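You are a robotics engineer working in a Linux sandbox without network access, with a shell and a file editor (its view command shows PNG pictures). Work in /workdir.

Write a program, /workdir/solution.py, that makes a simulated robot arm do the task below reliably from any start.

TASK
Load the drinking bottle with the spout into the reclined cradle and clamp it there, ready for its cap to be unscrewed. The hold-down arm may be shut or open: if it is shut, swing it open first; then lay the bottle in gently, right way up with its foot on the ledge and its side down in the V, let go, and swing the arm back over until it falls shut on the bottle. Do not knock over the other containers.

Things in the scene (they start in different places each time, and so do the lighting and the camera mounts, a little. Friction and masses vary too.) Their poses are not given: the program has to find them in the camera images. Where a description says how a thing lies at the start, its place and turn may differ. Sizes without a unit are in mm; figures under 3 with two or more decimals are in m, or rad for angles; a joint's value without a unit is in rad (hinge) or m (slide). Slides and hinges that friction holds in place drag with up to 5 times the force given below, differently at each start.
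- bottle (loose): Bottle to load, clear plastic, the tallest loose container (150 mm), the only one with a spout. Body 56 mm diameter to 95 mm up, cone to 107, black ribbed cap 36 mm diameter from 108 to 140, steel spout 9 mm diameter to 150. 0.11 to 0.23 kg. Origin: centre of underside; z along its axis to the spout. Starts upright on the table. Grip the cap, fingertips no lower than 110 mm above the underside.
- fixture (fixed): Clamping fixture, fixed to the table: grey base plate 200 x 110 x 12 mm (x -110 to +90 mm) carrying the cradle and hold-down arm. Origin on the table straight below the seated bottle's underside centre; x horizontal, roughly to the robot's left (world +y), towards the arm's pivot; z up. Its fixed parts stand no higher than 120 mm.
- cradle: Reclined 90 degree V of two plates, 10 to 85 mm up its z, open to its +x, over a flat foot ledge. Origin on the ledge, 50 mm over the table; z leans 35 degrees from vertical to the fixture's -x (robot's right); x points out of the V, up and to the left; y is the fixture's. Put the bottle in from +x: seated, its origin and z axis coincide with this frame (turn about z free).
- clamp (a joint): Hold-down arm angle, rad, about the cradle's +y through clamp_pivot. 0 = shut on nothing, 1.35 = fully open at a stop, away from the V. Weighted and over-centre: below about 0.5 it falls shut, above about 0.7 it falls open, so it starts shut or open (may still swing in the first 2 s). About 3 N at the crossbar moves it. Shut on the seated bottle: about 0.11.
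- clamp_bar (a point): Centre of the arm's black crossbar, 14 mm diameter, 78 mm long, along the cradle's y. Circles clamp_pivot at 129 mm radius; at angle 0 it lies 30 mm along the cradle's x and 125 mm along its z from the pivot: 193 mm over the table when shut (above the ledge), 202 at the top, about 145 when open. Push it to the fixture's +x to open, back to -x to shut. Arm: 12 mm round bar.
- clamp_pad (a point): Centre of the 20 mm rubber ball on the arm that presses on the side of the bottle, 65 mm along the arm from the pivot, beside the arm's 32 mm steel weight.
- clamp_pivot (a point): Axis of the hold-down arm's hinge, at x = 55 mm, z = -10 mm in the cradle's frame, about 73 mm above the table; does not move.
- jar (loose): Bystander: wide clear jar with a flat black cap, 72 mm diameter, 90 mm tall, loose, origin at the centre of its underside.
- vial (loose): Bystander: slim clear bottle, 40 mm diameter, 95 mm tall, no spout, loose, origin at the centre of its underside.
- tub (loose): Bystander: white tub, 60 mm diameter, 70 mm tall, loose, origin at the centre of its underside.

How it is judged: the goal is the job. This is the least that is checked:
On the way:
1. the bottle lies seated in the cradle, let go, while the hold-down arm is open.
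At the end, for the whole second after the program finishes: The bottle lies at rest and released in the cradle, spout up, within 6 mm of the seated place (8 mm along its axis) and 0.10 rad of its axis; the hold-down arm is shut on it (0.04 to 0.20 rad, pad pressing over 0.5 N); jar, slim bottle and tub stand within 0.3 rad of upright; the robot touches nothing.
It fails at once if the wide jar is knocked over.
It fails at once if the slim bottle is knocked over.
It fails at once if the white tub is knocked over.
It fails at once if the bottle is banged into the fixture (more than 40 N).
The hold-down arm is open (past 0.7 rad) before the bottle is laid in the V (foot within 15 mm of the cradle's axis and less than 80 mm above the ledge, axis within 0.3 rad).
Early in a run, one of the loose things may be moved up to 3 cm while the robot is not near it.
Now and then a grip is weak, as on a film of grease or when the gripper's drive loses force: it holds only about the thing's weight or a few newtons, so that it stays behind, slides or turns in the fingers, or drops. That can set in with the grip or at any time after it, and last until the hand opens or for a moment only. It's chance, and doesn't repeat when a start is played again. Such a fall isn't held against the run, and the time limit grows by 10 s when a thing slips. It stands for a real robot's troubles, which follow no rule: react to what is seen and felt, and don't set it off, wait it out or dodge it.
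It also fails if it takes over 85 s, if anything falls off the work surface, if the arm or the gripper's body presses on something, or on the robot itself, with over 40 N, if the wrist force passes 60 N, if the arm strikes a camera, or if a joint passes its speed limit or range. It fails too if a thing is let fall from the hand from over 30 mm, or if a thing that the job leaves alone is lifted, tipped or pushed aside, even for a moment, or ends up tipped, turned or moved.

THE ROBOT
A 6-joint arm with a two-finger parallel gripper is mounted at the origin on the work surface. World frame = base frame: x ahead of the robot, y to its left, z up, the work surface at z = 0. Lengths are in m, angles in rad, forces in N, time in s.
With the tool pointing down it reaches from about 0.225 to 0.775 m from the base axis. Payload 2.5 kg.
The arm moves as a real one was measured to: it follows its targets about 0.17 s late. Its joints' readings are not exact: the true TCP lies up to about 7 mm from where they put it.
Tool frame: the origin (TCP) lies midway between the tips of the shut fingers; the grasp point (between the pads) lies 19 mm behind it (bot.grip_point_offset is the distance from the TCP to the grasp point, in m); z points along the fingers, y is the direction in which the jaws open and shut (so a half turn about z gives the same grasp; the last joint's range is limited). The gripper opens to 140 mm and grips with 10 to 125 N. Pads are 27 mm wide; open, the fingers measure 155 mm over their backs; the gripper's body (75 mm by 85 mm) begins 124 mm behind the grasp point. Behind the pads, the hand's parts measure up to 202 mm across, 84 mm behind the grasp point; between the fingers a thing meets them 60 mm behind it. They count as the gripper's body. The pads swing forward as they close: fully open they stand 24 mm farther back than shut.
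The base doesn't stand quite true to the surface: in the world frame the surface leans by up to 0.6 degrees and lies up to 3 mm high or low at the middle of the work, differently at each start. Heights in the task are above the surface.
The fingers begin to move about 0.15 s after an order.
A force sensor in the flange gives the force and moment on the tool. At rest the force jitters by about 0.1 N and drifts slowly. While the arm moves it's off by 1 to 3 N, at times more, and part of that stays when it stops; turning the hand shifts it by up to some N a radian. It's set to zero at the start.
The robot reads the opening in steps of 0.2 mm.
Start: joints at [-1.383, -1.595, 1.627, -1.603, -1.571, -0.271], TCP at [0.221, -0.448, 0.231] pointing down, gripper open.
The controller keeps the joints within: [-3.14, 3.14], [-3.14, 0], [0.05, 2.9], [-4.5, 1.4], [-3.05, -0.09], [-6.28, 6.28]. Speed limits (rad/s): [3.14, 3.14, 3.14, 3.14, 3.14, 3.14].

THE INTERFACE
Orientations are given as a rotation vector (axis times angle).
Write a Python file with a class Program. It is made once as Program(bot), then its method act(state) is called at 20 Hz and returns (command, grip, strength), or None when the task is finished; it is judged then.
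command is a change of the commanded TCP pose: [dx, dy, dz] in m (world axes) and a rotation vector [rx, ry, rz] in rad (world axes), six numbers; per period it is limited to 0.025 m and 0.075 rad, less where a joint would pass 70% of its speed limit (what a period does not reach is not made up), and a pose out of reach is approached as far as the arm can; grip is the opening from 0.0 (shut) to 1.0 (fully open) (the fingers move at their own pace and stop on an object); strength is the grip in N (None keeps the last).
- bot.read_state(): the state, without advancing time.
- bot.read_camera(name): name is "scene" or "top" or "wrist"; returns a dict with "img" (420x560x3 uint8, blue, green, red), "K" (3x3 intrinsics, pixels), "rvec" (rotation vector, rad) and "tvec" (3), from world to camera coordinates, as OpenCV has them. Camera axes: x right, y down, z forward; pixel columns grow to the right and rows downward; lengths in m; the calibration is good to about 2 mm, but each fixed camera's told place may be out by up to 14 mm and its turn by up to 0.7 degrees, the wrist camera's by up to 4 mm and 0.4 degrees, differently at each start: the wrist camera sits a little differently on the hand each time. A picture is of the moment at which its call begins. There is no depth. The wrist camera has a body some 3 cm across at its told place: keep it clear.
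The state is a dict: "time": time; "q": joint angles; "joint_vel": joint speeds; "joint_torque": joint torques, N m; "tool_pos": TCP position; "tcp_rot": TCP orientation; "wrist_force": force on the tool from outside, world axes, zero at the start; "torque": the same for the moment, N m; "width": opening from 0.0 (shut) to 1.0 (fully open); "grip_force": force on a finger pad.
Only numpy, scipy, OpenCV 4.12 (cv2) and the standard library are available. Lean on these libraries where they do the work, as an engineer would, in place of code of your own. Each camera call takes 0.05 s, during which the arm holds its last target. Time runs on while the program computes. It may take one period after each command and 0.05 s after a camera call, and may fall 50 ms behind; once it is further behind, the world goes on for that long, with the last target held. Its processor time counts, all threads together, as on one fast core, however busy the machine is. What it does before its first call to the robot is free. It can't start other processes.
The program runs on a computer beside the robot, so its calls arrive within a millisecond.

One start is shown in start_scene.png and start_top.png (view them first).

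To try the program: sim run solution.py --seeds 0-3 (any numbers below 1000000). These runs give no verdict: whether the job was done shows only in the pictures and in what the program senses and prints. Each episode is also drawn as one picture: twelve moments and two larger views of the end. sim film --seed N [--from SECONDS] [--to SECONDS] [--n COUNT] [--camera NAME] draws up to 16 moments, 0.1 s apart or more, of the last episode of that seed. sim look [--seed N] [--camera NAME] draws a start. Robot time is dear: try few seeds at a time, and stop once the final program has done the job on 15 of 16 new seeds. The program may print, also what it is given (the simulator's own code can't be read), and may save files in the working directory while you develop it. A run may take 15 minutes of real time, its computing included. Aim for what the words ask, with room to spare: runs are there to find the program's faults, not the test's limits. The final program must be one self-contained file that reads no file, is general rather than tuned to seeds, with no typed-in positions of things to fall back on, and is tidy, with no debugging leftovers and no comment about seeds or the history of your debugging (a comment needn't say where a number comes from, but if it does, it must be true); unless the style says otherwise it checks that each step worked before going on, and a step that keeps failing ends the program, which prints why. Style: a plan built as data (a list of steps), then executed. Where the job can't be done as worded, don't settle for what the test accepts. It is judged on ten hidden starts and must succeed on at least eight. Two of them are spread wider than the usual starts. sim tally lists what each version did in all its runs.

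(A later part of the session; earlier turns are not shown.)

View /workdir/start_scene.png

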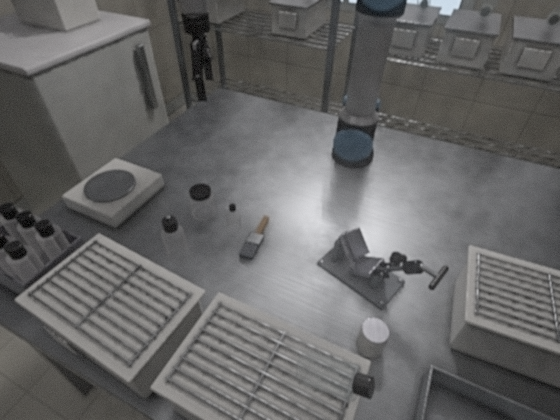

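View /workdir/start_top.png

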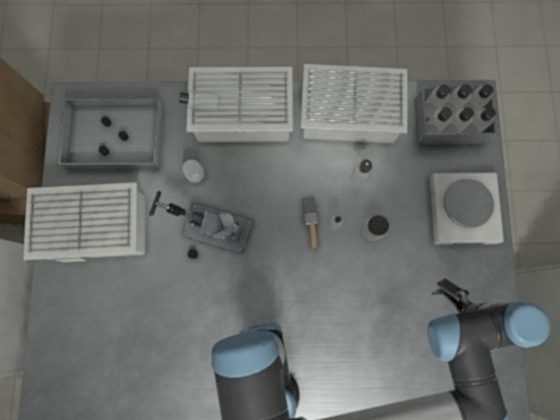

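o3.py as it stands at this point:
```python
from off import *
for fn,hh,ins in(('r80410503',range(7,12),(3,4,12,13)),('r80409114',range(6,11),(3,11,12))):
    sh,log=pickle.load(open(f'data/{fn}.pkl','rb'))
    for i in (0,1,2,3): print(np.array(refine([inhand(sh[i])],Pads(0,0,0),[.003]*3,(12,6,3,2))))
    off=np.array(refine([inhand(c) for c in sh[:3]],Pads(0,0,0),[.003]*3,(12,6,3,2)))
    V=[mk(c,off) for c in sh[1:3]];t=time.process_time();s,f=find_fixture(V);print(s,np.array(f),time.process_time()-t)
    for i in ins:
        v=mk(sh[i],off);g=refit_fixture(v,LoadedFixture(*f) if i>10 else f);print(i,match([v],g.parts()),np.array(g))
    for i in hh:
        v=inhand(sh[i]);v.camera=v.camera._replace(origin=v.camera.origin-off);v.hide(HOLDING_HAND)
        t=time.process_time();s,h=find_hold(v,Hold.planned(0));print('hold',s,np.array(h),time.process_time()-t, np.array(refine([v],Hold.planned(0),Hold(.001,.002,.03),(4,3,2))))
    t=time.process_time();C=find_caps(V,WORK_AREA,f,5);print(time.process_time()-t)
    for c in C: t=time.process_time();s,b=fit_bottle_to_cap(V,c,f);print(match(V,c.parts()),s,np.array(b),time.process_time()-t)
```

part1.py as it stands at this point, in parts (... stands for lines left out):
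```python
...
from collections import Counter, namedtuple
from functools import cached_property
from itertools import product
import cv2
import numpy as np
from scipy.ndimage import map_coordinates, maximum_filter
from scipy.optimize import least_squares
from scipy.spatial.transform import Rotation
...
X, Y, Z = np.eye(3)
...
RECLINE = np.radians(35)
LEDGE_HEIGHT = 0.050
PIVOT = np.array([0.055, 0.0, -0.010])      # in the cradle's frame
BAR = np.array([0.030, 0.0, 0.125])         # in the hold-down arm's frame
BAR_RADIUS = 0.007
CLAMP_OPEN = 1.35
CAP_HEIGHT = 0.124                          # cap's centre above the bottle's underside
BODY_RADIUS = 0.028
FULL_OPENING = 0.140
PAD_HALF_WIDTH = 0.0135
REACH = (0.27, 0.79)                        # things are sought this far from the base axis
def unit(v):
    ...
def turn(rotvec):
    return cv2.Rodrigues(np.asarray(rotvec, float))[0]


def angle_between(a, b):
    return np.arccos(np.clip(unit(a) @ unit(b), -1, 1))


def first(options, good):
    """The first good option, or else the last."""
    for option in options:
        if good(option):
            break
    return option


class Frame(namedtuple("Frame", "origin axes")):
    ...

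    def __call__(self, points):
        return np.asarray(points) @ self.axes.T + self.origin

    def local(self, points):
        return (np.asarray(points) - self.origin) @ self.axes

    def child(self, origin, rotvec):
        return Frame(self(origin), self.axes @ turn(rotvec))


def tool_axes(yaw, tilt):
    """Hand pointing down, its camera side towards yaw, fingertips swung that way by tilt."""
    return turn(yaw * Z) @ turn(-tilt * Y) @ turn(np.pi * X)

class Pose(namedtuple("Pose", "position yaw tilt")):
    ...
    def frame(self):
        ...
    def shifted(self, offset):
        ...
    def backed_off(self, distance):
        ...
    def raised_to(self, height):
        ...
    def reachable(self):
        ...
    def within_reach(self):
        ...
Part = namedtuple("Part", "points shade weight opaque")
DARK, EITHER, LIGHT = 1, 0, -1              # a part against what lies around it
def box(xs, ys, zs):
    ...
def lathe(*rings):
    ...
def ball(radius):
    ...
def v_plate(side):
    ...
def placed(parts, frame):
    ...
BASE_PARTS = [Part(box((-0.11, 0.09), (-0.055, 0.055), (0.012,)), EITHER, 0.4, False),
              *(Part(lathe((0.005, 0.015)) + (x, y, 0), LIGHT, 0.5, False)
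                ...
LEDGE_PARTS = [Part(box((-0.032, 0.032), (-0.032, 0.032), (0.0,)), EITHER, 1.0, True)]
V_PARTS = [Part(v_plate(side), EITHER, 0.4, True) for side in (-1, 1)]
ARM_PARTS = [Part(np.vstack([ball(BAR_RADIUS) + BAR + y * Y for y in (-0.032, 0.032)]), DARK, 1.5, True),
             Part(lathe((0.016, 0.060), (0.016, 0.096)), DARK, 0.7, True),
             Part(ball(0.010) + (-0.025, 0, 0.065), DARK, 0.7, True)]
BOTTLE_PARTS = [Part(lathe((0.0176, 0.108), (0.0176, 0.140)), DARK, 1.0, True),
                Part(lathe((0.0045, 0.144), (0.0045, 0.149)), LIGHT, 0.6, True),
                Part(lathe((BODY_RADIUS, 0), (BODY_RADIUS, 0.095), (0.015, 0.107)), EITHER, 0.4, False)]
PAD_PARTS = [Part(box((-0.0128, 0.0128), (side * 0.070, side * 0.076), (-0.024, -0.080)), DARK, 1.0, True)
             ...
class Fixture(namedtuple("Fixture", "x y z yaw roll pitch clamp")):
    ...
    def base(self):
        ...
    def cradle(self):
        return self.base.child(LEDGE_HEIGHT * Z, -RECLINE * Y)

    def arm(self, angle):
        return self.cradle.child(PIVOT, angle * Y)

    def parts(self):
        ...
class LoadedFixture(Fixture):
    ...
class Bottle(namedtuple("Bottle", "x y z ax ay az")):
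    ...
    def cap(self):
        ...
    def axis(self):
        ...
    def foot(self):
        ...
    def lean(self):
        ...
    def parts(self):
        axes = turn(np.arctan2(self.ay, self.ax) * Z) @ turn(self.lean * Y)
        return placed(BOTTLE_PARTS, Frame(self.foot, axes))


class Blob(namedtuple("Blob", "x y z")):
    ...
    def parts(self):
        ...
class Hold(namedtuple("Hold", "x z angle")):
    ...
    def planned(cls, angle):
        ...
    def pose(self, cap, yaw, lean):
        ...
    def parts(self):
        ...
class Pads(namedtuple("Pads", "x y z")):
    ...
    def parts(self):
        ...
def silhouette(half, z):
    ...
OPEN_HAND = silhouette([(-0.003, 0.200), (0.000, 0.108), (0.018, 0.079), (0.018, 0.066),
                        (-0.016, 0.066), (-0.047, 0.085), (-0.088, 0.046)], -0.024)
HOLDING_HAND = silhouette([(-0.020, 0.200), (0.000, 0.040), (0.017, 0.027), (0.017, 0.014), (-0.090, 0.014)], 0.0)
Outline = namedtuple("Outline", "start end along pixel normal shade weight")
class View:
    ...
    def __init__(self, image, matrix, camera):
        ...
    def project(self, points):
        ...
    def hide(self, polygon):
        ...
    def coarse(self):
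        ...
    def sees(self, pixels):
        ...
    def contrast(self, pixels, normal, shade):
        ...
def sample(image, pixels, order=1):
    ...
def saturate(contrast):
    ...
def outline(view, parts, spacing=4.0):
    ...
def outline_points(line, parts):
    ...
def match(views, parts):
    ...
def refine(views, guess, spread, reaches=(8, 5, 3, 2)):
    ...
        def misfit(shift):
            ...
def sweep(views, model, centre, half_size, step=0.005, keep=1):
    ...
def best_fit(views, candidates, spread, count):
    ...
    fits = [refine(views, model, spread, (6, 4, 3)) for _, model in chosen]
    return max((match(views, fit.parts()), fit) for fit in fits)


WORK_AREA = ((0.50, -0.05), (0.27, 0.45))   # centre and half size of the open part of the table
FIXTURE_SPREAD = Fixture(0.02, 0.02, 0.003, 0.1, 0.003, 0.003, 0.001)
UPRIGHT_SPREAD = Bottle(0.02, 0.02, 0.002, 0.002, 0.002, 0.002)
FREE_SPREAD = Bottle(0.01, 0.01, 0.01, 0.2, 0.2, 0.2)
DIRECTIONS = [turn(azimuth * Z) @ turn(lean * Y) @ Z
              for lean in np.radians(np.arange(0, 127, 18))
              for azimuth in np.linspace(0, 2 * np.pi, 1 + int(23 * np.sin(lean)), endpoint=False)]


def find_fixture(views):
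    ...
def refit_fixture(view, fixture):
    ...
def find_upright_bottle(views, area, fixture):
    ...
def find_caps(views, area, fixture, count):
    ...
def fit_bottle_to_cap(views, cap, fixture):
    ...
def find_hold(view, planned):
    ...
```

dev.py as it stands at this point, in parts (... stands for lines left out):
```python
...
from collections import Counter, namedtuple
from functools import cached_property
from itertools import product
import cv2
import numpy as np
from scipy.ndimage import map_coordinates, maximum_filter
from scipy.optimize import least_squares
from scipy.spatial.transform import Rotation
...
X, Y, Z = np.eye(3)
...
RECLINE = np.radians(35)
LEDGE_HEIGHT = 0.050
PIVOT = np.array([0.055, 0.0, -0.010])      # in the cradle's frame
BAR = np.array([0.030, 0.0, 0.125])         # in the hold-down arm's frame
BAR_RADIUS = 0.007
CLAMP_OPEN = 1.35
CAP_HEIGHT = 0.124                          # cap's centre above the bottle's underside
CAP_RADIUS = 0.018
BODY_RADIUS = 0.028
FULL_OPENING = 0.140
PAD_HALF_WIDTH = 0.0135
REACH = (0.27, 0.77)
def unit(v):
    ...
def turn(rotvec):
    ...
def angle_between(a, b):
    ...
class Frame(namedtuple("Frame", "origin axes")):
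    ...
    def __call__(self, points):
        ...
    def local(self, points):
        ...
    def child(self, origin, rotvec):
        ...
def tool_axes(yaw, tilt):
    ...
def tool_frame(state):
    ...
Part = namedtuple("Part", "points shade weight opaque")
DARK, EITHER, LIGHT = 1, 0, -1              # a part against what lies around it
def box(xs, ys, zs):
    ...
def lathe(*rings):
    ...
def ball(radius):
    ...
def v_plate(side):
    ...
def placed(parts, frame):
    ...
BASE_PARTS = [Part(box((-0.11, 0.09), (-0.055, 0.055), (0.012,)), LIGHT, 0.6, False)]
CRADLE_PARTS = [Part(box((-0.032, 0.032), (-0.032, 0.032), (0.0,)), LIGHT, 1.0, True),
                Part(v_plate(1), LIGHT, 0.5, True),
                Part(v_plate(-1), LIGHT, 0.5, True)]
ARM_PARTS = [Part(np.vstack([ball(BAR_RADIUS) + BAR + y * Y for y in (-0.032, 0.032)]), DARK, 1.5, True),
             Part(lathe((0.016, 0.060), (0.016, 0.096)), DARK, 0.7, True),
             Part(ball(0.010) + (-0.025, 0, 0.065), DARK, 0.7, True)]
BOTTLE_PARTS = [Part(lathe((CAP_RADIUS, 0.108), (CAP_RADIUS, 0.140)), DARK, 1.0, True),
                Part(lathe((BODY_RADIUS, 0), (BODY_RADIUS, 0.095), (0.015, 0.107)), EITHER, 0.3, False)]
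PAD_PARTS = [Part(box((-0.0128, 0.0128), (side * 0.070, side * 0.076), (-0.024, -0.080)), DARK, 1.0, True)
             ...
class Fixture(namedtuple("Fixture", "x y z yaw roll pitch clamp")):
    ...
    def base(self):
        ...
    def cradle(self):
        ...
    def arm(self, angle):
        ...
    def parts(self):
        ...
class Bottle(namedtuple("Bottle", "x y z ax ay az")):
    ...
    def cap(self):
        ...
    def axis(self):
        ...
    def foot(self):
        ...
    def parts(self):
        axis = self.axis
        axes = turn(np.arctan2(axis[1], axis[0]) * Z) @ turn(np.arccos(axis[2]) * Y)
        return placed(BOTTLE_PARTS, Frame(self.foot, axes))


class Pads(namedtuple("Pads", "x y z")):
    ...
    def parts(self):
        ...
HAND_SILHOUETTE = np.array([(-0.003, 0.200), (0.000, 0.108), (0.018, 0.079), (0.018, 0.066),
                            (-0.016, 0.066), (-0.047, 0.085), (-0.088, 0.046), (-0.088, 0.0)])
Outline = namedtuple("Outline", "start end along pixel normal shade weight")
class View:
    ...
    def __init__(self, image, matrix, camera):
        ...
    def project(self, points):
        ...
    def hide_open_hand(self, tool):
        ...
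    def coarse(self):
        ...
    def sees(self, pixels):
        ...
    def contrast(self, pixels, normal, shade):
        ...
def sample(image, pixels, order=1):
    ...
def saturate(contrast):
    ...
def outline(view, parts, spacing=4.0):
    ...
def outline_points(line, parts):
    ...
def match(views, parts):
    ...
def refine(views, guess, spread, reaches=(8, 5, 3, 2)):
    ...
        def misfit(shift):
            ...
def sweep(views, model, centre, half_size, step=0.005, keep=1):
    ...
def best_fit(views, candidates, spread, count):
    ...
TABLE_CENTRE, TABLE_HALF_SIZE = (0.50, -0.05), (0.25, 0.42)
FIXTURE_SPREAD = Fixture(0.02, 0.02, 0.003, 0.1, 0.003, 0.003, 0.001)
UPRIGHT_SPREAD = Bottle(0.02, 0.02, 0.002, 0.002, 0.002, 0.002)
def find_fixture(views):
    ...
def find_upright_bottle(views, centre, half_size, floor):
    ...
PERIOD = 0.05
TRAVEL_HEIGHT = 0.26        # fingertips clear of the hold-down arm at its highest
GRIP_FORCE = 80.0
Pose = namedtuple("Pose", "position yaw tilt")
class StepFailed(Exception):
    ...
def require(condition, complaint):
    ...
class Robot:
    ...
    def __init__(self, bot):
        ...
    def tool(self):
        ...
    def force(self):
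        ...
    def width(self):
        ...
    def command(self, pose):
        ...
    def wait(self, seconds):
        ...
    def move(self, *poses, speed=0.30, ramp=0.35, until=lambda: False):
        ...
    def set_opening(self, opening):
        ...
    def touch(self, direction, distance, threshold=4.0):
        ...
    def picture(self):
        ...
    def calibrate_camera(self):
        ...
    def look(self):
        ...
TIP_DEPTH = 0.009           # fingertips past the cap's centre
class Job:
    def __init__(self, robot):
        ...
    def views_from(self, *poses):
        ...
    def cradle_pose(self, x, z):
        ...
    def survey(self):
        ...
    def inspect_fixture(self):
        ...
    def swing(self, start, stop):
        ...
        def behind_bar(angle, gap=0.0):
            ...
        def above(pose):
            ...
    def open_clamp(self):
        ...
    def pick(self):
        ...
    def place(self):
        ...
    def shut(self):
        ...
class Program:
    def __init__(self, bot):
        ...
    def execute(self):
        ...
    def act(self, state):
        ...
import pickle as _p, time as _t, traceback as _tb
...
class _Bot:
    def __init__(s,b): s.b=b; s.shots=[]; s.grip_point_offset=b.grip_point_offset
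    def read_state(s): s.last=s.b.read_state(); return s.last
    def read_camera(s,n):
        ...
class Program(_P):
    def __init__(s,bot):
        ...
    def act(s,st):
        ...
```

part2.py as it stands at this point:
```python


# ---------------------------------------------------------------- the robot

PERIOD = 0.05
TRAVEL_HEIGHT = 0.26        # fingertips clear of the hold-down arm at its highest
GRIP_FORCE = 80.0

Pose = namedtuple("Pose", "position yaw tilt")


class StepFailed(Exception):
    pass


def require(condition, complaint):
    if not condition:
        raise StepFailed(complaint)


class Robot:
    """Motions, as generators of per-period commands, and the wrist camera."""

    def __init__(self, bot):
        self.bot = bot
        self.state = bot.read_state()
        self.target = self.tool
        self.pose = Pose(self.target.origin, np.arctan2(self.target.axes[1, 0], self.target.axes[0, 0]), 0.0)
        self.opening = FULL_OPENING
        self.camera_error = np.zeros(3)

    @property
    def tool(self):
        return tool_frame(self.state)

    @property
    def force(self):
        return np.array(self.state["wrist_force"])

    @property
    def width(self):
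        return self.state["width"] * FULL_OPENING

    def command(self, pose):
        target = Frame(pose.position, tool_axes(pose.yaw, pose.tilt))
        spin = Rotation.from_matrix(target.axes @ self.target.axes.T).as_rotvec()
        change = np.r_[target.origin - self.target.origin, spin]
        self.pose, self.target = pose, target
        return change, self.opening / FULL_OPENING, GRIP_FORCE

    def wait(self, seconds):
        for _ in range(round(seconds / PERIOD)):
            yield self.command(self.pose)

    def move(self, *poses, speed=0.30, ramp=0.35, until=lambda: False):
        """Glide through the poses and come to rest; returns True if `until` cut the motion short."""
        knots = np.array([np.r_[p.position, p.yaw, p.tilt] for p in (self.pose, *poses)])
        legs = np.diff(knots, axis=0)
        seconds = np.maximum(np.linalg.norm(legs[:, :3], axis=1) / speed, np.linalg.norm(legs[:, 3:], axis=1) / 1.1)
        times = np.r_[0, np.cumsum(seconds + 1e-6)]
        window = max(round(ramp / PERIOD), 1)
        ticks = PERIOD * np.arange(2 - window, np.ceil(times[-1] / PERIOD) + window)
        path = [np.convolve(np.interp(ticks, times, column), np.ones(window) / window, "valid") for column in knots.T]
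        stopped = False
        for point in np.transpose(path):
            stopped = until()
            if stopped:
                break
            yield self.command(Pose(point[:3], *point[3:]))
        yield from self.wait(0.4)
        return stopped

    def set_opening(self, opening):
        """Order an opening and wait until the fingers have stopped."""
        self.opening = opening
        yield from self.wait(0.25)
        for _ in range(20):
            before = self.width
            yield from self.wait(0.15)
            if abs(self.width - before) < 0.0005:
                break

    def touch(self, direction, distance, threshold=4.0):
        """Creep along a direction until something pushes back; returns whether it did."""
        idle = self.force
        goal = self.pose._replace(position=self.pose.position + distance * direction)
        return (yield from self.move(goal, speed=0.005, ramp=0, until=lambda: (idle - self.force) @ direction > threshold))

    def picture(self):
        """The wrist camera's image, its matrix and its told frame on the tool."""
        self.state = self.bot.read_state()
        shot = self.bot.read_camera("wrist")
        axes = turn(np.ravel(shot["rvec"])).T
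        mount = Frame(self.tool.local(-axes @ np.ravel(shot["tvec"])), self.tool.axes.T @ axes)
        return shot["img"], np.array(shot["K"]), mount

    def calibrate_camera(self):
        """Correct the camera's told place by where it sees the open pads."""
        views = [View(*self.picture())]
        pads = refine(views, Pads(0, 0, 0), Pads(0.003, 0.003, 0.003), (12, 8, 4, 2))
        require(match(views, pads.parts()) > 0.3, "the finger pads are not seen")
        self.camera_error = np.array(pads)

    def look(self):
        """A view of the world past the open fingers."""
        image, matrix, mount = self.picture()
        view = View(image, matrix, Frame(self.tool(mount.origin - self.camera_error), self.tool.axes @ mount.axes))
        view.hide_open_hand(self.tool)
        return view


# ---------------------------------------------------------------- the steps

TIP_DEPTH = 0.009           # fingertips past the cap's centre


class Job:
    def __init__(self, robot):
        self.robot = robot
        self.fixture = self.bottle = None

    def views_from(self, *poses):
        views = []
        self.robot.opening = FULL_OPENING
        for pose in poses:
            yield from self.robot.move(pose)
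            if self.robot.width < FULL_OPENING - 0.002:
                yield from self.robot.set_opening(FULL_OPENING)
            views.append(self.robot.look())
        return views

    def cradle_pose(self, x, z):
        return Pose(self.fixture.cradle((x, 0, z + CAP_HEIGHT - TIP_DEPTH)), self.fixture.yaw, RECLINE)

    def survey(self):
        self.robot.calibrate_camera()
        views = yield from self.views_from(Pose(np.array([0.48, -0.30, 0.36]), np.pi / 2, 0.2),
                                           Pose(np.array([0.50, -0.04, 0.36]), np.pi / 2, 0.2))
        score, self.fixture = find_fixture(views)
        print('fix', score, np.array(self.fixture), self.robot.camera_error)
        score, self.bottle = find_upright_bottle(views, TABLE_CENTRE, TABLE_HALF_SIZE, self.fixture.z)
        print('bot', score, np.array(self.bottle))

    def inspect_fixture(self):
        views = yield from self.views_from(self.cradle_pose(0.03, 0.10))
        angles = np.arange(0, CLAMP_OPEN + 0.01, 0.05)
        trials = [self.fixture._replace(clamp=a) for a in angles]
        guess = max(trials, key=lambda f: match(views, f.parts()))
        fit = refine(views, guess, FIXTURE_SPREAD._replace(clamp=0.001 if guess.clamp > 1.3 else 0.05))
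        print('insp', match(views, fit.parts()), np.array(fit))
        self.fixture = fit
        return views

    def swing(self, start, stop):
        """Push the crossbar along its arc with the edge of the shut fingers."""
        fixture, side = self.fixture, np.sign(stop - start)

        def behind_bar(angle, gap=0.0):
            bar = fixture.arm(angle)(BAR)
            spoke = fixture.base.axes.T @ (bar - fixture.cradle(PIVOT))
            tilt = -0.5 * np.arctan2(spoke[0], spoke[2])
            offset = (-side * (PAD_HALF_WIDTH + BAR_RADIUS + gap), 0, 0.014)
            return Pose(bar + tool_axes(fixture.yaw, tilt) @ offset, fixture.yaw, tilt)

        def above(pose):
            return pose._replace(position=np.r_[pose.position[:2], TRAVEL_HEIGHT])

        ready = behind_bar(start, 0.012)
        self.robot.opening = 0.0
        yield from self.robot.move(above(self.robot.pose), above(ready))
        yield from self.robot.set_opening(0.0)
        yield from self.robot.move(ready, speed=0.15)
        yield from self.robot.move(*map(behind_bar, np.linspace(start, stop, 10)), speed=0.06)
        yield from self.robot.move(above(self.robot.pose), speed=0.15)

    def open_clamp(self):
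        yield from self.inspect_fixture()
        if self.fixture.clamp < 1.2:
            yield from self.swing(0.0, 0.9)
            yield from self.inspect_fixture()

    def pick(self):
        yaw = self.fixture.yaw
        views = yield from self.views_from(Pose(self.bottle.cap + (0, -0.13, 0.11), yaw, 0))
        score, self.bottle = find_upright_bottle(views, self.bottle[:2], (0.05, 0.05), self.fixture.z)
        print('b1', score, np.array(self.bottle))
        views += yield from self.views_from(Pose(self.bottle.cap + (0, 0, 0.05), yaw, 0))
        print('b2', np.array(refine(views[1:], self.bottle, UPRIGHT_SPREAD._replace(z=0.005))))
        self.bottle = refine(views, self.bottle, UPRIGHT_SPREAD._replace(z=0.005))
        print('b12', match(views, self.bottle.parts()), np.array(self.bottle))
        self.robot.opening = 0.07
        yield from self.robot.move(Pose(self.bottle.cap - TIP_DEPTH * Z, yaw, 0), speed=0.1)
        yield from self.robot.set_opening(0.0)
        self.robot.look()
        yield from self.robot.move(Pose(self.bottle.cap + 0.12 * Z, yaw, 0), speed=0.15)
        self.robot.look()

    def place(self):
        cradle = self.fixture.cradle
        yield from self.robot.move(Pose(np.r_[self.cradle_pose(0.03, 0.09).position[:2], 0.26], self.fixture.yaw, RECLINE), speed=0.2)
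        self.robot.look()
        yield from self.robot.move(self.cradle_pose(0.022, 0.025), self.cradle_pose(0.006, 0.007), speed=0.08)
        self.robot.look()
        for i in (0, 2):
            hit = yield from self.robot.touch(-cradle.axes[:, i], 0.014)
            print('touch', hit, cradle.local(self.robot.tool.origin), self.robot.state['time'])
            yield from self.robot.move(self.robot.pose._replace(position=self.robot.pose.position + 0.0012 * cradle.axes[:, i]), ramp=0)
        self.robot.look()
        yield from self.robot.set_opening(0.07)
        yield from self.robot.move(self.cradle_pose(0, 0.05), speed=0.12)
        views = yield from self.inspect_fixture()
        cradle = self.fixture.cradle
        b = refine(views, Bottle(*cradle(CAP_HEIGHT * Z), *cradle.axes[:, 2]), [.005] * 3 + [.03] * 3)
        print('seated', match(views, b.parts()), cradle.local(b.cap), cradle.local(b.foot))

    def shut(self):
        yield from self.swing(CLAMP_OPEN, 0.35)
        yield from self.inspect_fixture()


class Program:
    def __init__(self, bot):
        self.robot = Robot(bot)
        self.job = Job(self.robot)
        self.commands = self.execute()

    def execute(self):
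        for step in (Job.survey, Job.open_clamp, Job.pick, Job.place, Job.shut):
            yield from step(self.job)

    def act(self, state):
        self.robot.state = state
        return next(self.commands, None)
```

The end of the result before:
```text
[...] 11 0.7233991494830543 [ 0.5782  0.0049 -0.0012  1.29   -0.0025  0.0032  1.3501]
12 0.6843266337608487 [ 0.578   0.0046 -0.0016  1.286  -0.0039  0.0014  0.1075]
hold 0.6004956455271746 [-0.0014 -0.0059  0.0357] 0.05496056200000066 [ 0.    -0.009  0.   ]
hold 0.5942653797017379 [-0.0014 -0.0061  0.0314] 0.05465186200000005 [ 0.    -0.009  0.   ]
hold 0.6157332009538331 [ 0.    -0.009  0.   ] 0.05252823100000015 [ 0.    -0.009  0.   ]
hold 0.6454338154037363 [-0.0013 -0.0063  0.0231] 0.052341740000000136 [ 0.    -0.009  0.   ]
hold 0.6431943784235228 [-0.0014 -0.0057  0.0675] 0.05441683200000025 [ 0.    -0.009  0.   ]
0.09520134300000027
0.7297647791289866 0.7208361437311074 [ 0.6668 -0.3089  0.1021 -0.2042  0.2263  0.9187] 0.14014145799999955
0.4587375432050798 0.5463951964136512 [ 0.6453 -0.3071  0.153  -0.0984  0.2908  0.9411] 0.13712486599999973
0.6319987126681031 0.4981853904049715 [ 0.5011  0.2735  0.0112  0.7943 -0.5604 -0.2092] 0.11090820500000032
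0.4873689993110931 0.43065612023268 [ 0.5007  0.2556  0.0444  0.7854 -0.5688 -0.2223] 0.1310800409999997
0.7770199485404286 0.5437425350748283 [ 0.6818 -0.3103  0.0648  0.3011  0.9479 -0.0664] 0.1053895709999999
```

```bash
cd /workdir; python3 - <<'E'
s=open('part1.py').read()
s=s.replace('''        axes = turn(np.arctan2(self.ay, self.ax) * Z) @ turn(self.lean * Y)
        return placed(BOTTLE_PARTS, Frame(self.foot, axes))''','''        axis = self.axis
        side = unit(np.ones(3) - axis.sum() * axis)
        return placed(BOTTLE_PARTS, Frame(self.foot, np.c_[side, np.cross(axis, side), axis]))''')
open('part1.py','w').write(s)
E
python3 o3.py | grep hold
cat > part2.py <<'E'


# ---------------------------------------------------------------- the robot

PERIOD = 0.05
TURN_RATE = 1.1
GRIP_FORCE = 80.0
COLLISION_FORCE = 28.0


class StepFailed(Exception):
    pass


def require(condition, complaint):
    if not condition:
        raise StepFailed(complaint)


class Robot:
    """Senses, and motions as generators of one command a period."""

    def __init__(self, bot):
        self.bot = bot
        self.state = bot.read_state()
        self.pose = Pose(self.tool.origin, 0.0, 0.0)
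        self.adopt_actual_pose()
        self.opening = FULL_OPENING
        self.camera_error = np.zeros(3)

    @property
    def tool(self):
        return Frame(np.array(self.state["tool_pos"]), turn(self.state["tcp_rot"]))

    @property
    def force(self):
        return np.array(self.state["wrist_force"])

    @property
    def torque(self):
        return np.array(self.state["torque"])

    @property
    def width(self):
        return self.state["width"] * FULL_OPENING

    def hand_empty(self):
        return self.width < 0.003

    def grip_failing(self):
        return not 0.029 < self.width < 0.040 or self.state["grip_force"] < 0.7 * GRIP_FORCE

    def adopt_actual_pose(self):
        self.target = self.tool
        jaws, fingers = self.target.axes.T[1:]
        yaw = nearest_turn(np.arctan2(jaws[0], -jaws[1]), self.pose.yaw)
        self.pose = Pose(self.target.origin, yaw, np.arctan2(fingers @ turn(yaw * Z) @ X, -fingers[2]))

    def command(self, pose):
        target = pose.frame
        spin = Rotation.from_matrix(target.axes @ self.target.axes.T).as_rotvec()
        change = np.r_[target.origin - self.target.origin, spin]
        self.pose, self.target = pose, target
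        return change, self.opening / FULL_OPENING, GRIP_FORCE

    def wait(self, seconds):
        for _ in range(round(seconds / PERIOD)):
            yield self.command(self.pose)

    def path(self, poses, speed, ramp):
        """One pose a period along straight legs, smoothed over the ramp time."""
        knots = np.array([np.r_[pose.position, pose.yaw, pose.tilt] for pose in (self.pose, *poses)])
        legs = np.diff(knots, axis=0)
        seconds = np.maximum(np.linalg.norm(legs[:, :3], axis=1) / speed,
                             np.linalg.norm(legs[:, 3:], axis=1) / TURN_RATE)
        times = np.r_[0, np.cumsum(seconds + 1e-6)]
        window = max(round(ramp / PERIOD), 1)
        ticks = PERIOD * np.arange(2 - window, np.ceil(times[-1] / PERIOD) + window)
        columns = [np.convolve(np.interp(ticks, times, column), np.ones(window) / window, "valid")
                   for column in knots.T]
        return [Pose(point[:3], *point[3:]) for point in np.transpose(columns)]

    def move(self, *poses, speed=0.30, ramp=0.3, until=lambda: False):
        """Glide through the poses and come to rest; returns True if `until` cut the motion short."""
        limit = max(COLLISION_FORCE, np.linalg.norm(self.force) + 5)
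        stopped = blocked = False
        for pose in self.path(poses, speed, ramp):
            stopped, blocked = until(), np.linalg.norm(self.force) > limit
            if blocked:
                yield self.command(self.pose.shifted(np.clip(self.tool.origin - self.pose.position, -0.014, 0.014)))
            if stopped or blocked:
                break
            yield self.command(pose)
        yield from self.wait(0.35)
        strayed = np.linalg.norm(self.tool.origin - self.pose.position) > 0.005
        if strayed:
            yield from self.wait(0.3)
            strayed = np.linalg.norm(self.tool.origin - self.pose.position) > 0.005
            self.adopt_actual_pose()
        require(not blocked, "the hand ran into something")
        require(not strayed, "the arm did not reach its target")
        return stopped

    def rise(self, height):
        if self.pose.position[2] < height - 0.005:
            yield from self.move(self.pose.raised_to(height).within_reach(), speed=0.2)

    def set_opening(self, opening):
        """Order an opening and wait until the fingers are there or have stopped."""
        self.opening = opening
        widths = [self.width]
        while abs(self.width - opening) > 0.002 and len(widths) < 60:
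            yield self.command(self.pose)
            widths.append(self.width)
            if len(widths) > 8 and np.ptp(widths[-4:]) < 0.0005:
                break

    def touch(self, direction, distance, speed):
        """Creep along a direction until something pushes back, then ease off; returns whether it did."""
        force, torque = self.force, self.torque
        for pose in self.path([self.pose.shifted(distance * direction)], speed, 0) + [None] * 4:
            yield self.command(pose or self.pose)
            if (force - self.force) @ direction > 3.0 or np.linalg.norm(torque - self.torque) > 0.3:
                yield self.command(self.pose._replace(position=self.tool.origin - 0.0007 * direction))
                yield from self.wait(0.35)
                return True
        return False

    def picture(self):
        """The wrist camera's view in the tool frame."""
        self.state = self.bot.read_state()
        shot = self.bot.read_camera("wrist")
        axes = turn(np.ravel(shot["rvec"])).T
        mount = self.tool.inverse @ Frame(-axes @ np.ravel(shot["tvec"]), axes)
        return View(shot["img"], np.array(shot["K"]), Frame(mount.origin - self.camera_error, mount.axes))

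    def calibrate_camera(self):
        """Correct the camera's told place by where it sees the open pads; returns whether it saw them."""
        views = [self.picture()]
        pads = refine(views, Pads(*-self.camera_error), Pads(0.003, 0.003, 0.003), (12, 8, 4, 2))
        seen = match(views, pads.parts()) > 0.45
        print('cal', match(views, pads.parts()), self.camera_error + pads) #D
        if seen:
            self.camera_error = self.camera_error + pads
        return seen

    def look_from(self, *poses):
        """Go through the poses with the hand open; returns the view of the world from the last."""
        self.opening = FULL_OPENING
        yield from self.move(*(pose.within_reach() for pose in poses))
        yield from self.set_opening(FULL_OPENING)
        view = self.picture()
        view.hide(OPEN_HAND)
        view.camera = self.tool @ view.camera
        return view

    def look_in_hand(self):
        view = self.picture()
        view.hide(HOLDING_HAND)
        return view


# ---------------------------------------------------------------- the job

GOOD_MATCH = 0.42
CLEAR_HEIGHT = 0.235        # fingertips pass over everything, the hold-down arm included
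NARROW_OPENING = 0.066      # clears the cap and keeps the hand slim
STRADDLE_OPENING = 0.044    # the fingers pass the arm's rod and weight but meet its crossbar
SEAT_GAP = 0.008            # from here to the V and the ledge the bottle goes by touch
SURVEY_POSES = [Pose(np.array([0.50, y, 0.35]), np.pi / 2, 0.2) for y in (-0.38, -0.20, -0.02)]


class Job:
    """What is known of the scene, and the actions and checks that the plan is made of."""

    def __init__(self, robot):
        self.robot = robot
        self.fixture = None
        self.bottle = None          # where it was last seen at rest
        self.first_views = []
        self.seat_tilt = RECLINE    # how far the hand can lean over the cradle
        self.planned_hold = self.hold = self.pick_yaw = self.pick_lean = None
        self.lost = False
        self.seated = False

    # -- finding things

    def survey(self):
        views, calibrated = [], self.robot.calibrate_camera()
        for pose in SURVEY_POSES:
            views.append((yield from self.robot.look_from(pose)))
            calibrated = calibrated or self.robot.calibrate_camera()
        require(calibrated, "the wrist camera does not see the finger pads")
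        score, self.fixture = find_fixture(views)
        print('fix', score, np.array(self.fixture)) #D
        require(score > GOOD_MATCH, "the fixture is not seen")
        score, self.bottle = find_upright_bottle(views, WORK_AREA, self.fixture)
        print('bot', score, np.array(self.bottle)) #D
        require(score > GOOD_MATCH, "the bottle is not seen")
        self.first_views = views
        self.seat_tilt = first(np.linspace(RECLINE, 0, 13), lambda tilt: self.over_cradle(tilt, 0.18).reachable)

    def over_cradle(self, tilt, z):
        return Pose(self.fixture.cradle((0.03, 0, z)), self.fixture.yaw, tilt)

    def look_along_cradle(self):
        """The view from where the bottle goes in, so that the arm's own errors cancel."""
        return (yield from self.robot.look_from(self.over_cradle(self.seat_tilt, 0.215)))

    def look_down_on_cradle(self):
        pose = Pose(self.fixture.base((0.0, 0, CLEAR_HEIGHT)), self.fixture.yaw, 0.0)
        return (yield from self.robot.look_from(pose))

    def measure_fixture(self):
        view = yield from self.look_along_cradle()
        fixture = refit_fixture(view, self.fixture)
        print('meas', match([view], fixture.parts()), np.array(fixture), self.seat_tilt) #D
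        require(match([view], fixture.parts()) > GOOD_MATCH, "the fixture is not seen from close by")
        self.fixture = fixture

    def search(self):
        """Look over the table for a bottle that was not there in the first survey."""
        yield from self.robot.rise(CLEAR_HEIGHT)
        views = []
        for pose in SURVEY_POSES[::-1 if self.robot.pose.position[1] > SURVEY_POSES[1].position[1] else 1]:
            views.append((yield from self.robot.look_from(pose)))
        score, bottle = find_upright_bottle(views, WORK_AREA, self.fixture)
        print('search up', score, np.array(bottle)) #D
        if score < 0.55:
            caps = find_caps(views, WORK_AREA, self.fixture, 6)
            fits = [fit_bottle_to_cap(views, cap, self.fixture) for cap in caps]
            for a, b in fits: print('   ', a, match(self.first_views, b.parts()), np.array(b)) #D
            score, bottle = max(fits, key=lambda fit: fit[0] - 0.6 * match(self.first_views, fit[1].parts()))
        require(score > 0.3, "the bottle is nowhere to be seen")
        self.bottle = bottle

    def locate_bottle(self):
        if self.lost:
            yield from self.search()
        self.lost = True
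        upright = self.bottle.lean < 0.05
        above = Pose(self.bottle.cap, self.fixture.yaw, 0.0).raised_to(CLEAR_HEIGHT if upright else 0.19)
        area, views = (self.bottle.cap[:2], (0.06, 0.06)), []
        for offset in [-0.11 * Y] if upright else [0.03 * Y, -0.10 * X - 0.04 * Y, -0.11 * Y]:
            views.append((yield from self.robot.look_from(above.shifted(offset))))
        if upright:
            score, self.bottle = find_upright_bottle(views, area, self.fixture)
        else:
            caps = find_caps(views, area, self.fixture, 2)
            score, self.bottle = max(fit_bottle_to_cap(views, cap, self.fixture) for cap in caps)
        print('near', score, np.array(self.bottle)) #D
        require(score > GOOD_MATCH, "the bottle is not where it was last seen")
        self.seated = is_seated(self.bottle, self.fixture, 0.010, 0.15)
        if not self.seated:
            self.plan_grip()
            views.append((yield from self.robot.look_from(self.pick_pose(0.06).raised_to(0.17))))
            spread = UPRIGHT_SPREAD._replace(z=0.004) if upright else FREE_SPREAD
            self.bottle = refine(views, self.bottle, spread)
            print('both', np.array(self.bottle), match(views[-1:], self.bottle.parts())) #D
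            self.bottle = refine(views[-1:], self.bottle, UPRIGHT_SPREAD._replace(z=0.0003), (10, 5, 3))
            print('last', np.array(self.bottle), match(views[-1:], self.bottle.parts())) #D
            require(match(views[-1:], self.bottle.parts()) > GOOD_MATCH, "the bottle is not under the hand")
        self.lost = False

    # -- handling the bottle

    def plan_grip(self):
        """Grip an upright bottle's cap from its end and a fallen one's from its side."""
        bottle, yaw = self.bottle, self.fixture.yaw
        self.pick_yaw, self.pick_lean = yaw, 0.0
        if bottle.lean > 0.15:
            self.pick_yaw, self.pick_lean = nearest_turn(np.arctan2(-bottle.ay, -bottle.ax), yaw), bottle.lean
        least = RECLINE - self.seat_tilt
        self.hold = self.planned_hold = Hold.planned(np.clip(self.pick_lean - 0.2, least, 1.4))

    def pick_pose(self, height=0.0):
        return self.hold.pose(self.bottle.cap + height * Z, self.pick_yaw, self.pick_lean)

    def cradle_pose(self, x, z, lean=RECLINE):
        """The hand's pose that has the bottle's foot at (x, 0, z) in the cradle's frame."""
        axis = -tool_axes(self.fixture.yaw, lean)[:, 2]
        return self.hold.pose(self.fixture.cradle((x, 0, z)) + CAP_HEIGHT * axis, self.fixture.yaw, lean)

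    def carry_route(self):
        """From over the bottle's place to over the cradle, the foot clear of everything on the way."""
        behind_arm = self.fixture.base.local(self.bottle.cap)[0] > 0
        height = 0.30 if behind_arm else 0.26
        ends = self.pick_pose(), self.cradle_pose(0.03, 0.09, min(self.pick_lean, RECLINE))
        return [pose.raised_to(height).within_reach() for pose in ends]

    def check_hold(self):
        """The bottle is still in the hand, about as it was gripped; small shifts are taken into account."""
        require(not self.robot.hand_empty(), "the bottle is not in the hand")
        score, hold = find_hold(self.robot.look_in_hand(), self.planned_hold)
        print('hold', score, np.array(hold), self.robot.width, self.robot.state['grip_force']) #D
        require(score > 0.35, "the cap is not seen between the fingers")
        self.hold = hold
        require(not self.robot.grip_failing(), "the grip is weak")
        require(abs(hold.z - self.planned_hold.z) < 0.009, "the bottle slid in the fingers")
        require(abs(hold.angle - self.planned_hold.angle) < 0.2, "the bottle turned in the fingers")

    def pick_up(self):
        self.plan_grip()
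        yield from self.robot.set_opening(NARROW_OPENING)
        yield from self.robot.move(self.pick_pose().backed_off(0.04), self.pick_pose(), speed=0.08)
        yield from self.robot.set_opening(0.0)
        yield from self.robot.move(self.pick_pose(0.014), speed=0.05, until=self.robot.grip_failing)

    def carry(self):
        route = *self.carry_route(), self.cradle_pose(0.028, 0.05)
        stopped = yield from self.robot.move(*route, speed=0.2, until=self.robot.grip_failing)
        require(not stopped, "the grip gave way")

    def lay_in(self):
        robot = self.robot
        route = self.cradle_pose(0.020, 0.022), self.cradle_pose(SEAT_GAP, SEAT_GAP)
        yield from robot.move(*route, speed=0.07, until=robot.hand_empty)
        self.check_hold()
        out_of_v, _, up_the_v = self.fixture.cradle.axes.T
        for direction, speed in ((-out_of_v, 0.008), (-up_the_v, 0.005)):
            expected = robot.pose.shifted(SEAT_GAP * direction)
            if not (yield from robot.touch(direction, SEAT_GAP + 0.006, speed)):
                # A weak grip lets the bottle yield unfelt: go by sight, and check after letting go.
                print('no touch') #D
                yield from robot.move(expected, speed=0.02)
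            print('touch', (robot.tool.origin - expected.position) @ direction) #D

    def let_go(self):
        yield from self.robot.set_opening(NARROW_OPENING)
        yield from self.robot.move(self.robot.pose.backed_off(0.05), speed=0.12)

    def put_back(self):
        """Set a badly held bottle down where it came from, for a fresh grip."""
        robot = self.robot
        if robot.opening == 0 and not robot.hand_empty():
            route = []
            if np.linalg.norm((robot.pose.position - self.bottle.cap)[:2]) > 0.03:
                over_place = self.carry_route()[0]
                route = [robot.pose.raised_to(over_place.position[2]).within_reach(), over_place]
            if route or robot.pose.position[2] > self.pick_pose(0.045).position[2]:
                yield from robot.move(*route, self.pick_pose(0.045), speed=0.2, until=robot.hand_empty)
                score, hold = find_hold(robot.look_in_hand(), self.planned_hold)
                print('back', score, np.array(hold), robot.width) #D
                if score > GOOD_MATCH and not robot.hand_empty():
                    self.hold = hold
                    yield from robot.move(self.pick_pose(0.012), speed=0.06, until=robot.hand_empty)
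            if not robot.hand_empty():
                yield from robot.touch(-Z, robot.pose.position[2] - self.pick_pose(-0.005).position[2], 0.008)
        self.lost = robot.hand_empty()
        yield from self.let_go()
        yield from robot.rise(0.16)

    def retreat(self):
        yield from self.robot.rise(CLEAR_HEIGHT)

    def release(self):
        if self.robot.opening == 0:
            yield from self.let_go()
        along = yield from self.look_along_cradle()
        self.measure_load(along, (yield from self.look_down_on_cradle()))

    def measure_load(self, along, down):
        """Measure the arm's angle and the bottle in the cradle, with both views tied to the fixture."""
        fixture, from_above = (refit_fixture(view, LoadedFixture(*self.fixture)) for view in (along, down))
        print('load', match([along], fixture.parts()), np.array(fixture), match([down], from_above.parts()), np.array(from_above)) #D
        down.camera = fixture.base @ from_above.base.inverse @ down.camera
        cradle = fixture.cradle
        bottle = refine([along, down], Bottle(*cradle(CAP_HEIGHT * Z), *cradle.axes[:, 2]), SEATED_SPREAD)
        print('seat', match([along, down], bottle.parts()), cradle.local(bottle.cap), cradle.local(bottle.foot)) #D
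        self.fixture, self.bottle = self.fixture._replace(clamp=fixture.clamp), bottle
        self.lost = match([along, down], bottle.parts()) < GOOD_MATCH
        self.seated = not self.lost and is_seated(bottle, fixture, 0.005, 0.07)

    def check_seated(self):
        require(self.seated, "the bottle is not seated in the cradle")

    # -- the hold-down arm

    def behind_bar(self, angle, side, gap=0.0):
        """The pose with the fingers' edges against the crossbar, leaning with the arm as reach allows."""
        fixture = self.fixture
        bar = fixture.arm(angle)(BAR)
        spoke = fixture.base.axes.T @ (bar - fixture.cradle(PIVOT))
        offset = (-side * (PAD_HALF_WIDTH + BAR_RADIUS + gap), 0, 0.016)
        tilts = -0.35 * np.arctan2(spoke[0], spoke[2]) + np.arange(0, 0.55, 0.01)
        poses = (Pose(bar + tool_axes(fixture.yaw, tilt) @ offset, fixture.yaw, tilt) for tilt in tilts)
        return first(poses, lambda pose: pose.shifted(0.05 * Z).reachable)

    def swing_arm(self, stop):
        """Push the crossbar along its arc, past the top, from where the arm falls on by itself."""
        robot, start = self.robot, self.fixture.clamp
        side = np.sign(stop - start)
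        ready = self.behind_bar(start, side, gap=0.009)
        robot.opening = STRADDLE_OPENING
        yield from robot.move(ready.shifted(0.05 * Z))
        yield from robot.set_opening(STRADDLE_OPENING)
        yield from robot.move(ready, speed=0.08)
        yield from robot.move(*(self.behind_bar(angle, side) for angle in np.linspace(start, stop, 10)), speed=0.06)
        yield from robot.rise(CLEAR_HEIGHT)

    def open_arm(self):
        yield from self.measure_fixture()
        if self.fixture.clamp < 0.7:
            yield from self.swing_arm(1.0)
            yield from self.measure_fixture()

    def check_open(self):
        require(self.fixture.clamp > 1.15, f"the hold-down arm is not open ({self.fixture.clamp:.2f} rad)")

    def shut_arm(self):
        if self.fixture.clamp > 0.2:
            yield from self.swing_arm(0.2)
        down = yield from self.look_down_on_cradle()
        self.measure_load((yield from self.look_along_cradle()), down)

    def check_clamped(self):
        self.check_seated()
        require(0.05 < self.fixture.clamp < 0.19,
                f"the hold-down arm is not shut on the bottle ({self.fixture.clamp:.2f} rad)")


# ---------------------------------------------------------------- the plan

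# When a step's action or check fails, its recovery runs and the plan resumes at the named step.
# Steps marked `loading` are left out while the bottle is known to be seated.
Step = namedtuple("Step", "name action check recovery resume loading")

PLAN = [
    Step("survey", Job.survey, None, Job.retreat, "survey", False),
    Step("open arm", Job.open_arm, Job.check_open, Job.retreat, "open arm", False),
    Step("locate bottle", Job.locate_bottle, None, Job.retreat, "locate bottle", True),
    Step("pick up", Job.pick_up, Job.check_hold, Job.put_back, "locate bottle", True),
    Step("carry", Job.carry, Job.check_hold, Job.put_back, "locate bottle", True),
    Step("lay in", Job.lay_in, None, Job.put_back, "locate bottle", True),
    Step("release", Job.release, Job.check_seated, Job.retreat, "open arm", False),
    Step("shut arm", Job.shut_arm, Job.check_clamped, Job.retreat, "open arm", False),
]
MAX_FAILURES = 4


class Program:
    def __init__(self, bot):
        self.robot = Robot(bot)
        self.commands = self.execute(PLAN, Job(self.robot))

    def act(self, state):
        self.robot.state = state
        return next(self.commands, None)

    @staticmethod
    def execute(plan, job):
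        names, failures, index = [step.name for step in plan], Counter(), 0
        while index < len(plan):
            step = plan[index]
            index += 1
            if step.loading and job.seated:
                continue
            print('== %.1f' % job.robot.state['time'], step.name) #D
            try:
                yield from step.action(job)
                if step.check:
                    step.check(job)
                continue
            except StepFailed as failure:
                print(f"step '{step.name}' failed: {failure}")
            failures[step.name] += 1
            try:
                yield from step.recovery(job)
            except StepFailed as failure:
                print(f"giving up: could not recover from step '{step.name}': {failure}")
                return
            if failures[step.name] == MAX_FAILURES:
                print(f"giving up: step '{step.name}' failed {MAX_FAILURES} times")
                return
            index = names.index(step.resume)
        print(f"done: bottle seated, hold-down arm shut at {job.fixture.clamp:.2f} rad")
E
python3 - <<'E'
s=open('/workdir/part1.py').read()
s=s.replace('''    def child(self, origin, rotvec):
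        return Frame(self(origin), self.axes @ turn(rotvec))
''','''    def __matmul__(self, other):
        return Frame(self(other.origin), self.axes @ other.axes)

    @property
    def inverse(self):
        return Frame(-self.origin @ self.axes, self.axes.T)
''').replace("self.base.child(LEDGE_HEIGHT * Z, -RECLINE * Y)","self.base @ Frame(LEDGE_HEIGHT * Z, turn(-RECLINE * Y))").replace("self.cradle.child(PIVOT, angle * Y)","self.cradle @ Frame(PIVOT, turn(angle * Y))")
s=s.replace('''def first(''','''def nearest_turn(angle, reference):
    return reference + (angle - reference + np.pi) % (2 * np.pi) - np.pi


def first(''').replace("FREE_SPREAD =","SEATED_SPREAD = Bottle(0.005, 0.005, 0.005, 0.02, 0.02, 0.02)\nFREE_SPREAD =")
s+='''

def is_seated(bottle, fixture, distance, angle):
    cradle = fixture.cradle
    return (np.abs(cradle.local(bottle.cap) - CAP_HEIGHT * Z).max() < distance
            and angle_between(bottle.axis, cradle.axes[:, 2]) < angle)
'''
open('/workdir/part1.py','w').write(s)
E
cat > mk.sh <<'E'
cat part1.py part2.py wrap.py > dev.py; cat part1.py part2.py | grep -v '#D$' > solution.py
E
sh mk.sh; sim run dev.py --seeds 20-22
```

```text
hold 0.6328590731825383 [-0.0007 -0.007  -0.002 ] 0.05497839200000021 [-0.0004 -0.008  -0.0041]
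hold 0.5115189055247409 [ 0.0002 -0.0111 -0.0091] 0.055633512999999635 [-0.0003 -0.0094 -0.005 ]
hold 0.6304443415975809 [-0.0004 -0.0082 -0.0079] 0.05197117000000029 [-0.0003 -0.0084 -0.0079]
hold 0.6255194210385678 [-0.001  -0.0059  0.0147] 0.05355046099999994 [-0.0005 -0.0075  0.009 ]
hold 0.6296107448464167 [-0.0007 -0.0053  0.047 ] 0.054660492000000005 [ 0.     -0.0071  0.0352]
hold 0.5977733148865559 [-0.001  -0.0072  0.0062] 0.056193302999999695 [-0.0007 -0.0079  0.0028]
hold 0.5977075884971179 [-0.0013 -0.0062  0.0219] 0.05640918300000042 [-0.0007 -0.0079 -0.0007]
hold 0.6332967309124878 [-0.0012 -0.0064  0.0477] 0.05701773399999954 [-0.0007 -0.0081  0.005 ]
hold 0.655118820897962 [-0.0013 -0.0063  0.0235] 0.05458492200000009 [-0.0008 -0.0077  0.0177]
hold 0.6511793965902803 [-0.0014 -0.0057  0.063 ] 0.053953651999999686 [-0.0008 -0.0075  0.0451]
seed 20: ran (45.64 s, 2.54 s of it while the program computed)
  peaks (forces smoothed over 0.04 s; joint_speed as a share of its limit): {'wrist_N': 14.03, 'joint_speed': 0.33}
  printed:
    == 0.0 survey
    cal 0.559200015622014 [ 0.0008  0.0001 -0.0024]
    LOG /workdir/data/r84211985.pkl
    fix 0.5512467698752805 [ 0.6031 -0.0613  0.0009  1.5935 -0.0005  0.0081  0.0006]
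    bot 0.6026594732881648 [ 0.6524 -0.2389  0.1252 -0.0006  0.0009  1.    ]
    == 5.7 open arm
    meas 0.6291054050181117 [ 0.6035 -0.0607  0.0008  1.5971 -0.0021  0.0092  0.0122] 0.6108652381980153
    meas 0.6180617966323049 [ 0.6038 -0.0615  0.0018  1.5962 -0.0024  0.0116  1.3501] 0.6108652381980153
    == 16.9 locate bottle
    near 0.7025563692309403 [ 0.6523 -0.2381  0.125  -0.0001  0.0004  1.    ]
    both [ 0.6529 -0.2388  0.127  -0.0011  0.0016  1.    ] 0.7220638269838763
    last [ 0.6533 -0.239   0.127  -0.0019  0.0024  1.    ] 0.7398786985969791
    == 19.3 pick up
    hold 0.6948998719179327 [-0.0005 -0.0066 -0.011 ] 0.032319 78.93423445522785
    == 22.6 carry
    hold 0.7099676942182648 [-0.001  -0.0058 -0.0045] 0.032319 78.9306116849184
    == 25.2 lay in
    hold 0.6970763269744094 [-0.0008 -0.0065 -0.0035] 0.032319 78.92834432423115
    touch -0.0017799441414279877
    no touch
    touch 0.00011172261986784427
    == 32.0 release
    load 0.6116054859065418 [ 0.6043 -0.0632  0.0042  1.5982 -0.0028  0.0135  1.3501] 0.6776673788916109 [ 0.6068 -0.0606  0.0016  1.6018 -0.0042  0.0121  1.35  ]
    seat 0.591997211748565 [0.0035 0.0018 0.1273] [0.0073 0.0027 0.0033]
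    == 35.4 shut arm
    load 0.6656987763727865 [ 0.6039 -0.0628  0.0034  1.5931 -0.0029  0.0124  0.1185] 0.6522240721292554 [ 0.6061 -0.0601  0.0031  1.5955 -0.0079  0.0111  0.098 ]
    seat 0.6125604214479039 [0.0039 0.0003 0.1289] [ 0.0079 -0.0057  0.0051]
    done: bottle seated, hold-down arm shut at 0.12 rad
seed 21: ran (45.78 s, 2.48 s of it while the program computed)
  peaks (forces smoothed over 0.04 s; joint_speed as a share of its limit): {'wrist_N': 14.39, 'joint_speed': 0.41}
  printed:
    == 0.0 survey
    cal 0.548926130413901 [ 0.0021  0.0005 -0.0021]
    LOG /workdir/data/r84216132.pkl
    fix 0.6431731441035583 [ 0.5541 -0.0199  0.0015  1.2928 -0.0004  0.0052  0.0004]
    bot 0.6609785043923714 [ 0.4801 -0.3453  0.1273 -0.0003  0.0002  1.    ]
    == 5.7 open arm
    meas 0.6850075124544465 [ 0.5534 -0.0196  0.0003  1.2865 -0.0011  0.0063  0.0078] 0.6108652381980153
    meas 0.652551064107666 [ 0.5529 -0.0206  0.0026  1.2874 -0.0005  0.0077  1.3501] 0.6108652381980153
    == 16.6 locate bottle
    near 0.7294826878134144 [ 0.478  -0.3448  0.126  -0.0004  0.0005  1.    ]
    both [ 0.4786 -0.3454  0.1284 -0.0007  0.0013  1.    ] 0.6694071226649279
    last [ 0.4788 -0.3455  0.1283 -0.0009  0.0017  1.    ] 0.6743073798090579
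    == 19.6 pick up
    hold 0.6507049802364754 [-0.0007 -0.0061 -0.0002] 0.032148 78.5008393228054
    == 22.9 carry
    hold 0.6954487704302421 [-0.0005 -0.007  -0.0108] 0.032148 78.50487917661667
    == 26.2 lay in
    hold 0.6822007788350375 [-0.0007 -0.0062 -0.0048] 0.032148 78.50607767701149
    touch -0.0008760260610883466
    touch 0.0037628228429806916
    == 32.1 release
    load 0.6756793045958597 [ 0.553  -0.0202  0.0021  1.2866 -0.0005  0.0092  1.3501] 0.6694490239777423 [ 0.5544 -0.0192 -0.0002  1.2874 -0.0012  0.0082  1.35  ]
    seat 0.6388686941159003 [0.0018 0.0001 0.1271] [0.0068 0.0025 0.0032]
    == 35.5 shut arm
    load 0.7128487269896594 [ 0.5536 -0.0194 -0.      1.2854 -0.0018  0.0085  0.1154] 0.6267177256706646 [ 0.554  -0.0187  0.0022  1.284  -0.0002  0.0079  0.0949]
    seat 0.6537807164284984 [ 0.0009 -0.0004  0.1261] [ 0.0017 -0.0009  0.0021]
    done: bottle seated, hold-down arm shut at 0.12 rad
seed 22: ran (51.13 s, 2.58 s of it while the program computed)
  peaks (forces smoothed over 0.04 s; joint_speed as a share of its limit): {'wrist_N': 13.09, 'joint_speed': 0.39}
  printed:
    == 0.0 survey
    cal 0.5848811552039817 [-0.0005  0.0009  0.0006]
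    LOG /workdir/data/r84215903.pkl
    fix 0.6662881639028865 [ 0.6241  0.0573 -0.0002  1.6819  0.0025  0.0061  0.0004]
    bot 0.46245163734151584 [ 0.6268  0.0607  0.1229  0.0001 -0.0001  1.    ]
    == 5.7 open arm
    meas 0.6525790072229398 [ 0.6247  0.0571  0.0019  1.6862  0.0006  0.0066 -0.0037] 0.6108652381980153
    meas 0.6483779304290915 [0.625  0.0563 0.001  1.6863 0.0009 0.0096 1.3502] 0.6108652381980153
    == 16.8 locate bottle
    near 0.40366708577965443 [0.6192 0.0935 0.1241 0.0001 0.0001 1.    ]
    step 'locate bottle' failed: the bottle is not where it was last seen
    == 18.1 locate bottle
    search up 0.6933698138767427 [ 0.5481 -0.1656  0.1236  0.0003  0.0001  1.    ]
    near 0.7310207616618517 [ 0.5477 -0.1661  0.1239 -0.      0.0002  1.    ]
    both [ 0.5481 -0.1662  0.1235 -0.      0.0007  1.    ] 0.645601816183867
    last [ 0.5486 -0.1664  0.1234 -0.0002  0.0008  1.    ] 0.6599411978679374
    == 24.3 pick up
    hold 0.6245204166121809 [-0.0011 -0.0058  0.0044] 0.032319 78.46668273210526
    == 27.6 carry
    hold 0.7158655280330983 [-0.001  -0.0065 -0.0046] 0.032148 78.49781155586243
    == 30.5 lay in
    hold 0.7086193870243085 [-0.0011 -0.0062  0.0002] 0.032148 78.49918931722641
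    touch -4.6181825381281e-05
    no touch
    touch 0.00014113755645536903
    == 37.5 release
    load 0.6605662183058099 [0.6249 0.0554 0.0024 1.6853 0.0005 0.0117 1.3501] 0.6757796699504267 [ 0.6253  0.0581 -0.0024  1.6817  0.0009  0.0092  1.3499]
    seat 0.633484994988838 [ 0.002  -0.0001  0.1265] [0.0076 0.003  0.0027]
    == 40.9 shut arm
    load 0.6769193340720291 [0.625  0.0556 0.0022 1.6855 0.0008 0.0107 0.1065] 0.6372767206930615 [0.625  0.0589 0.0003 1.6855 0.0024 0.009  0.0872]
    seat 0.6367319985466942 [0.0011 0.0002 0.1258] [0.0021 0.0034 0.0018]
    done: bottle seated, hold-down arm shut at 0.11 rad
seed 20 drawn, picture: /workdir/pics/film_10_20.png
seed 21 drawn, picture: /workdir/pics/film_10_21.png
seed 22 drawn, picture: /workdir/pics/film_10_22.png
3 run
```

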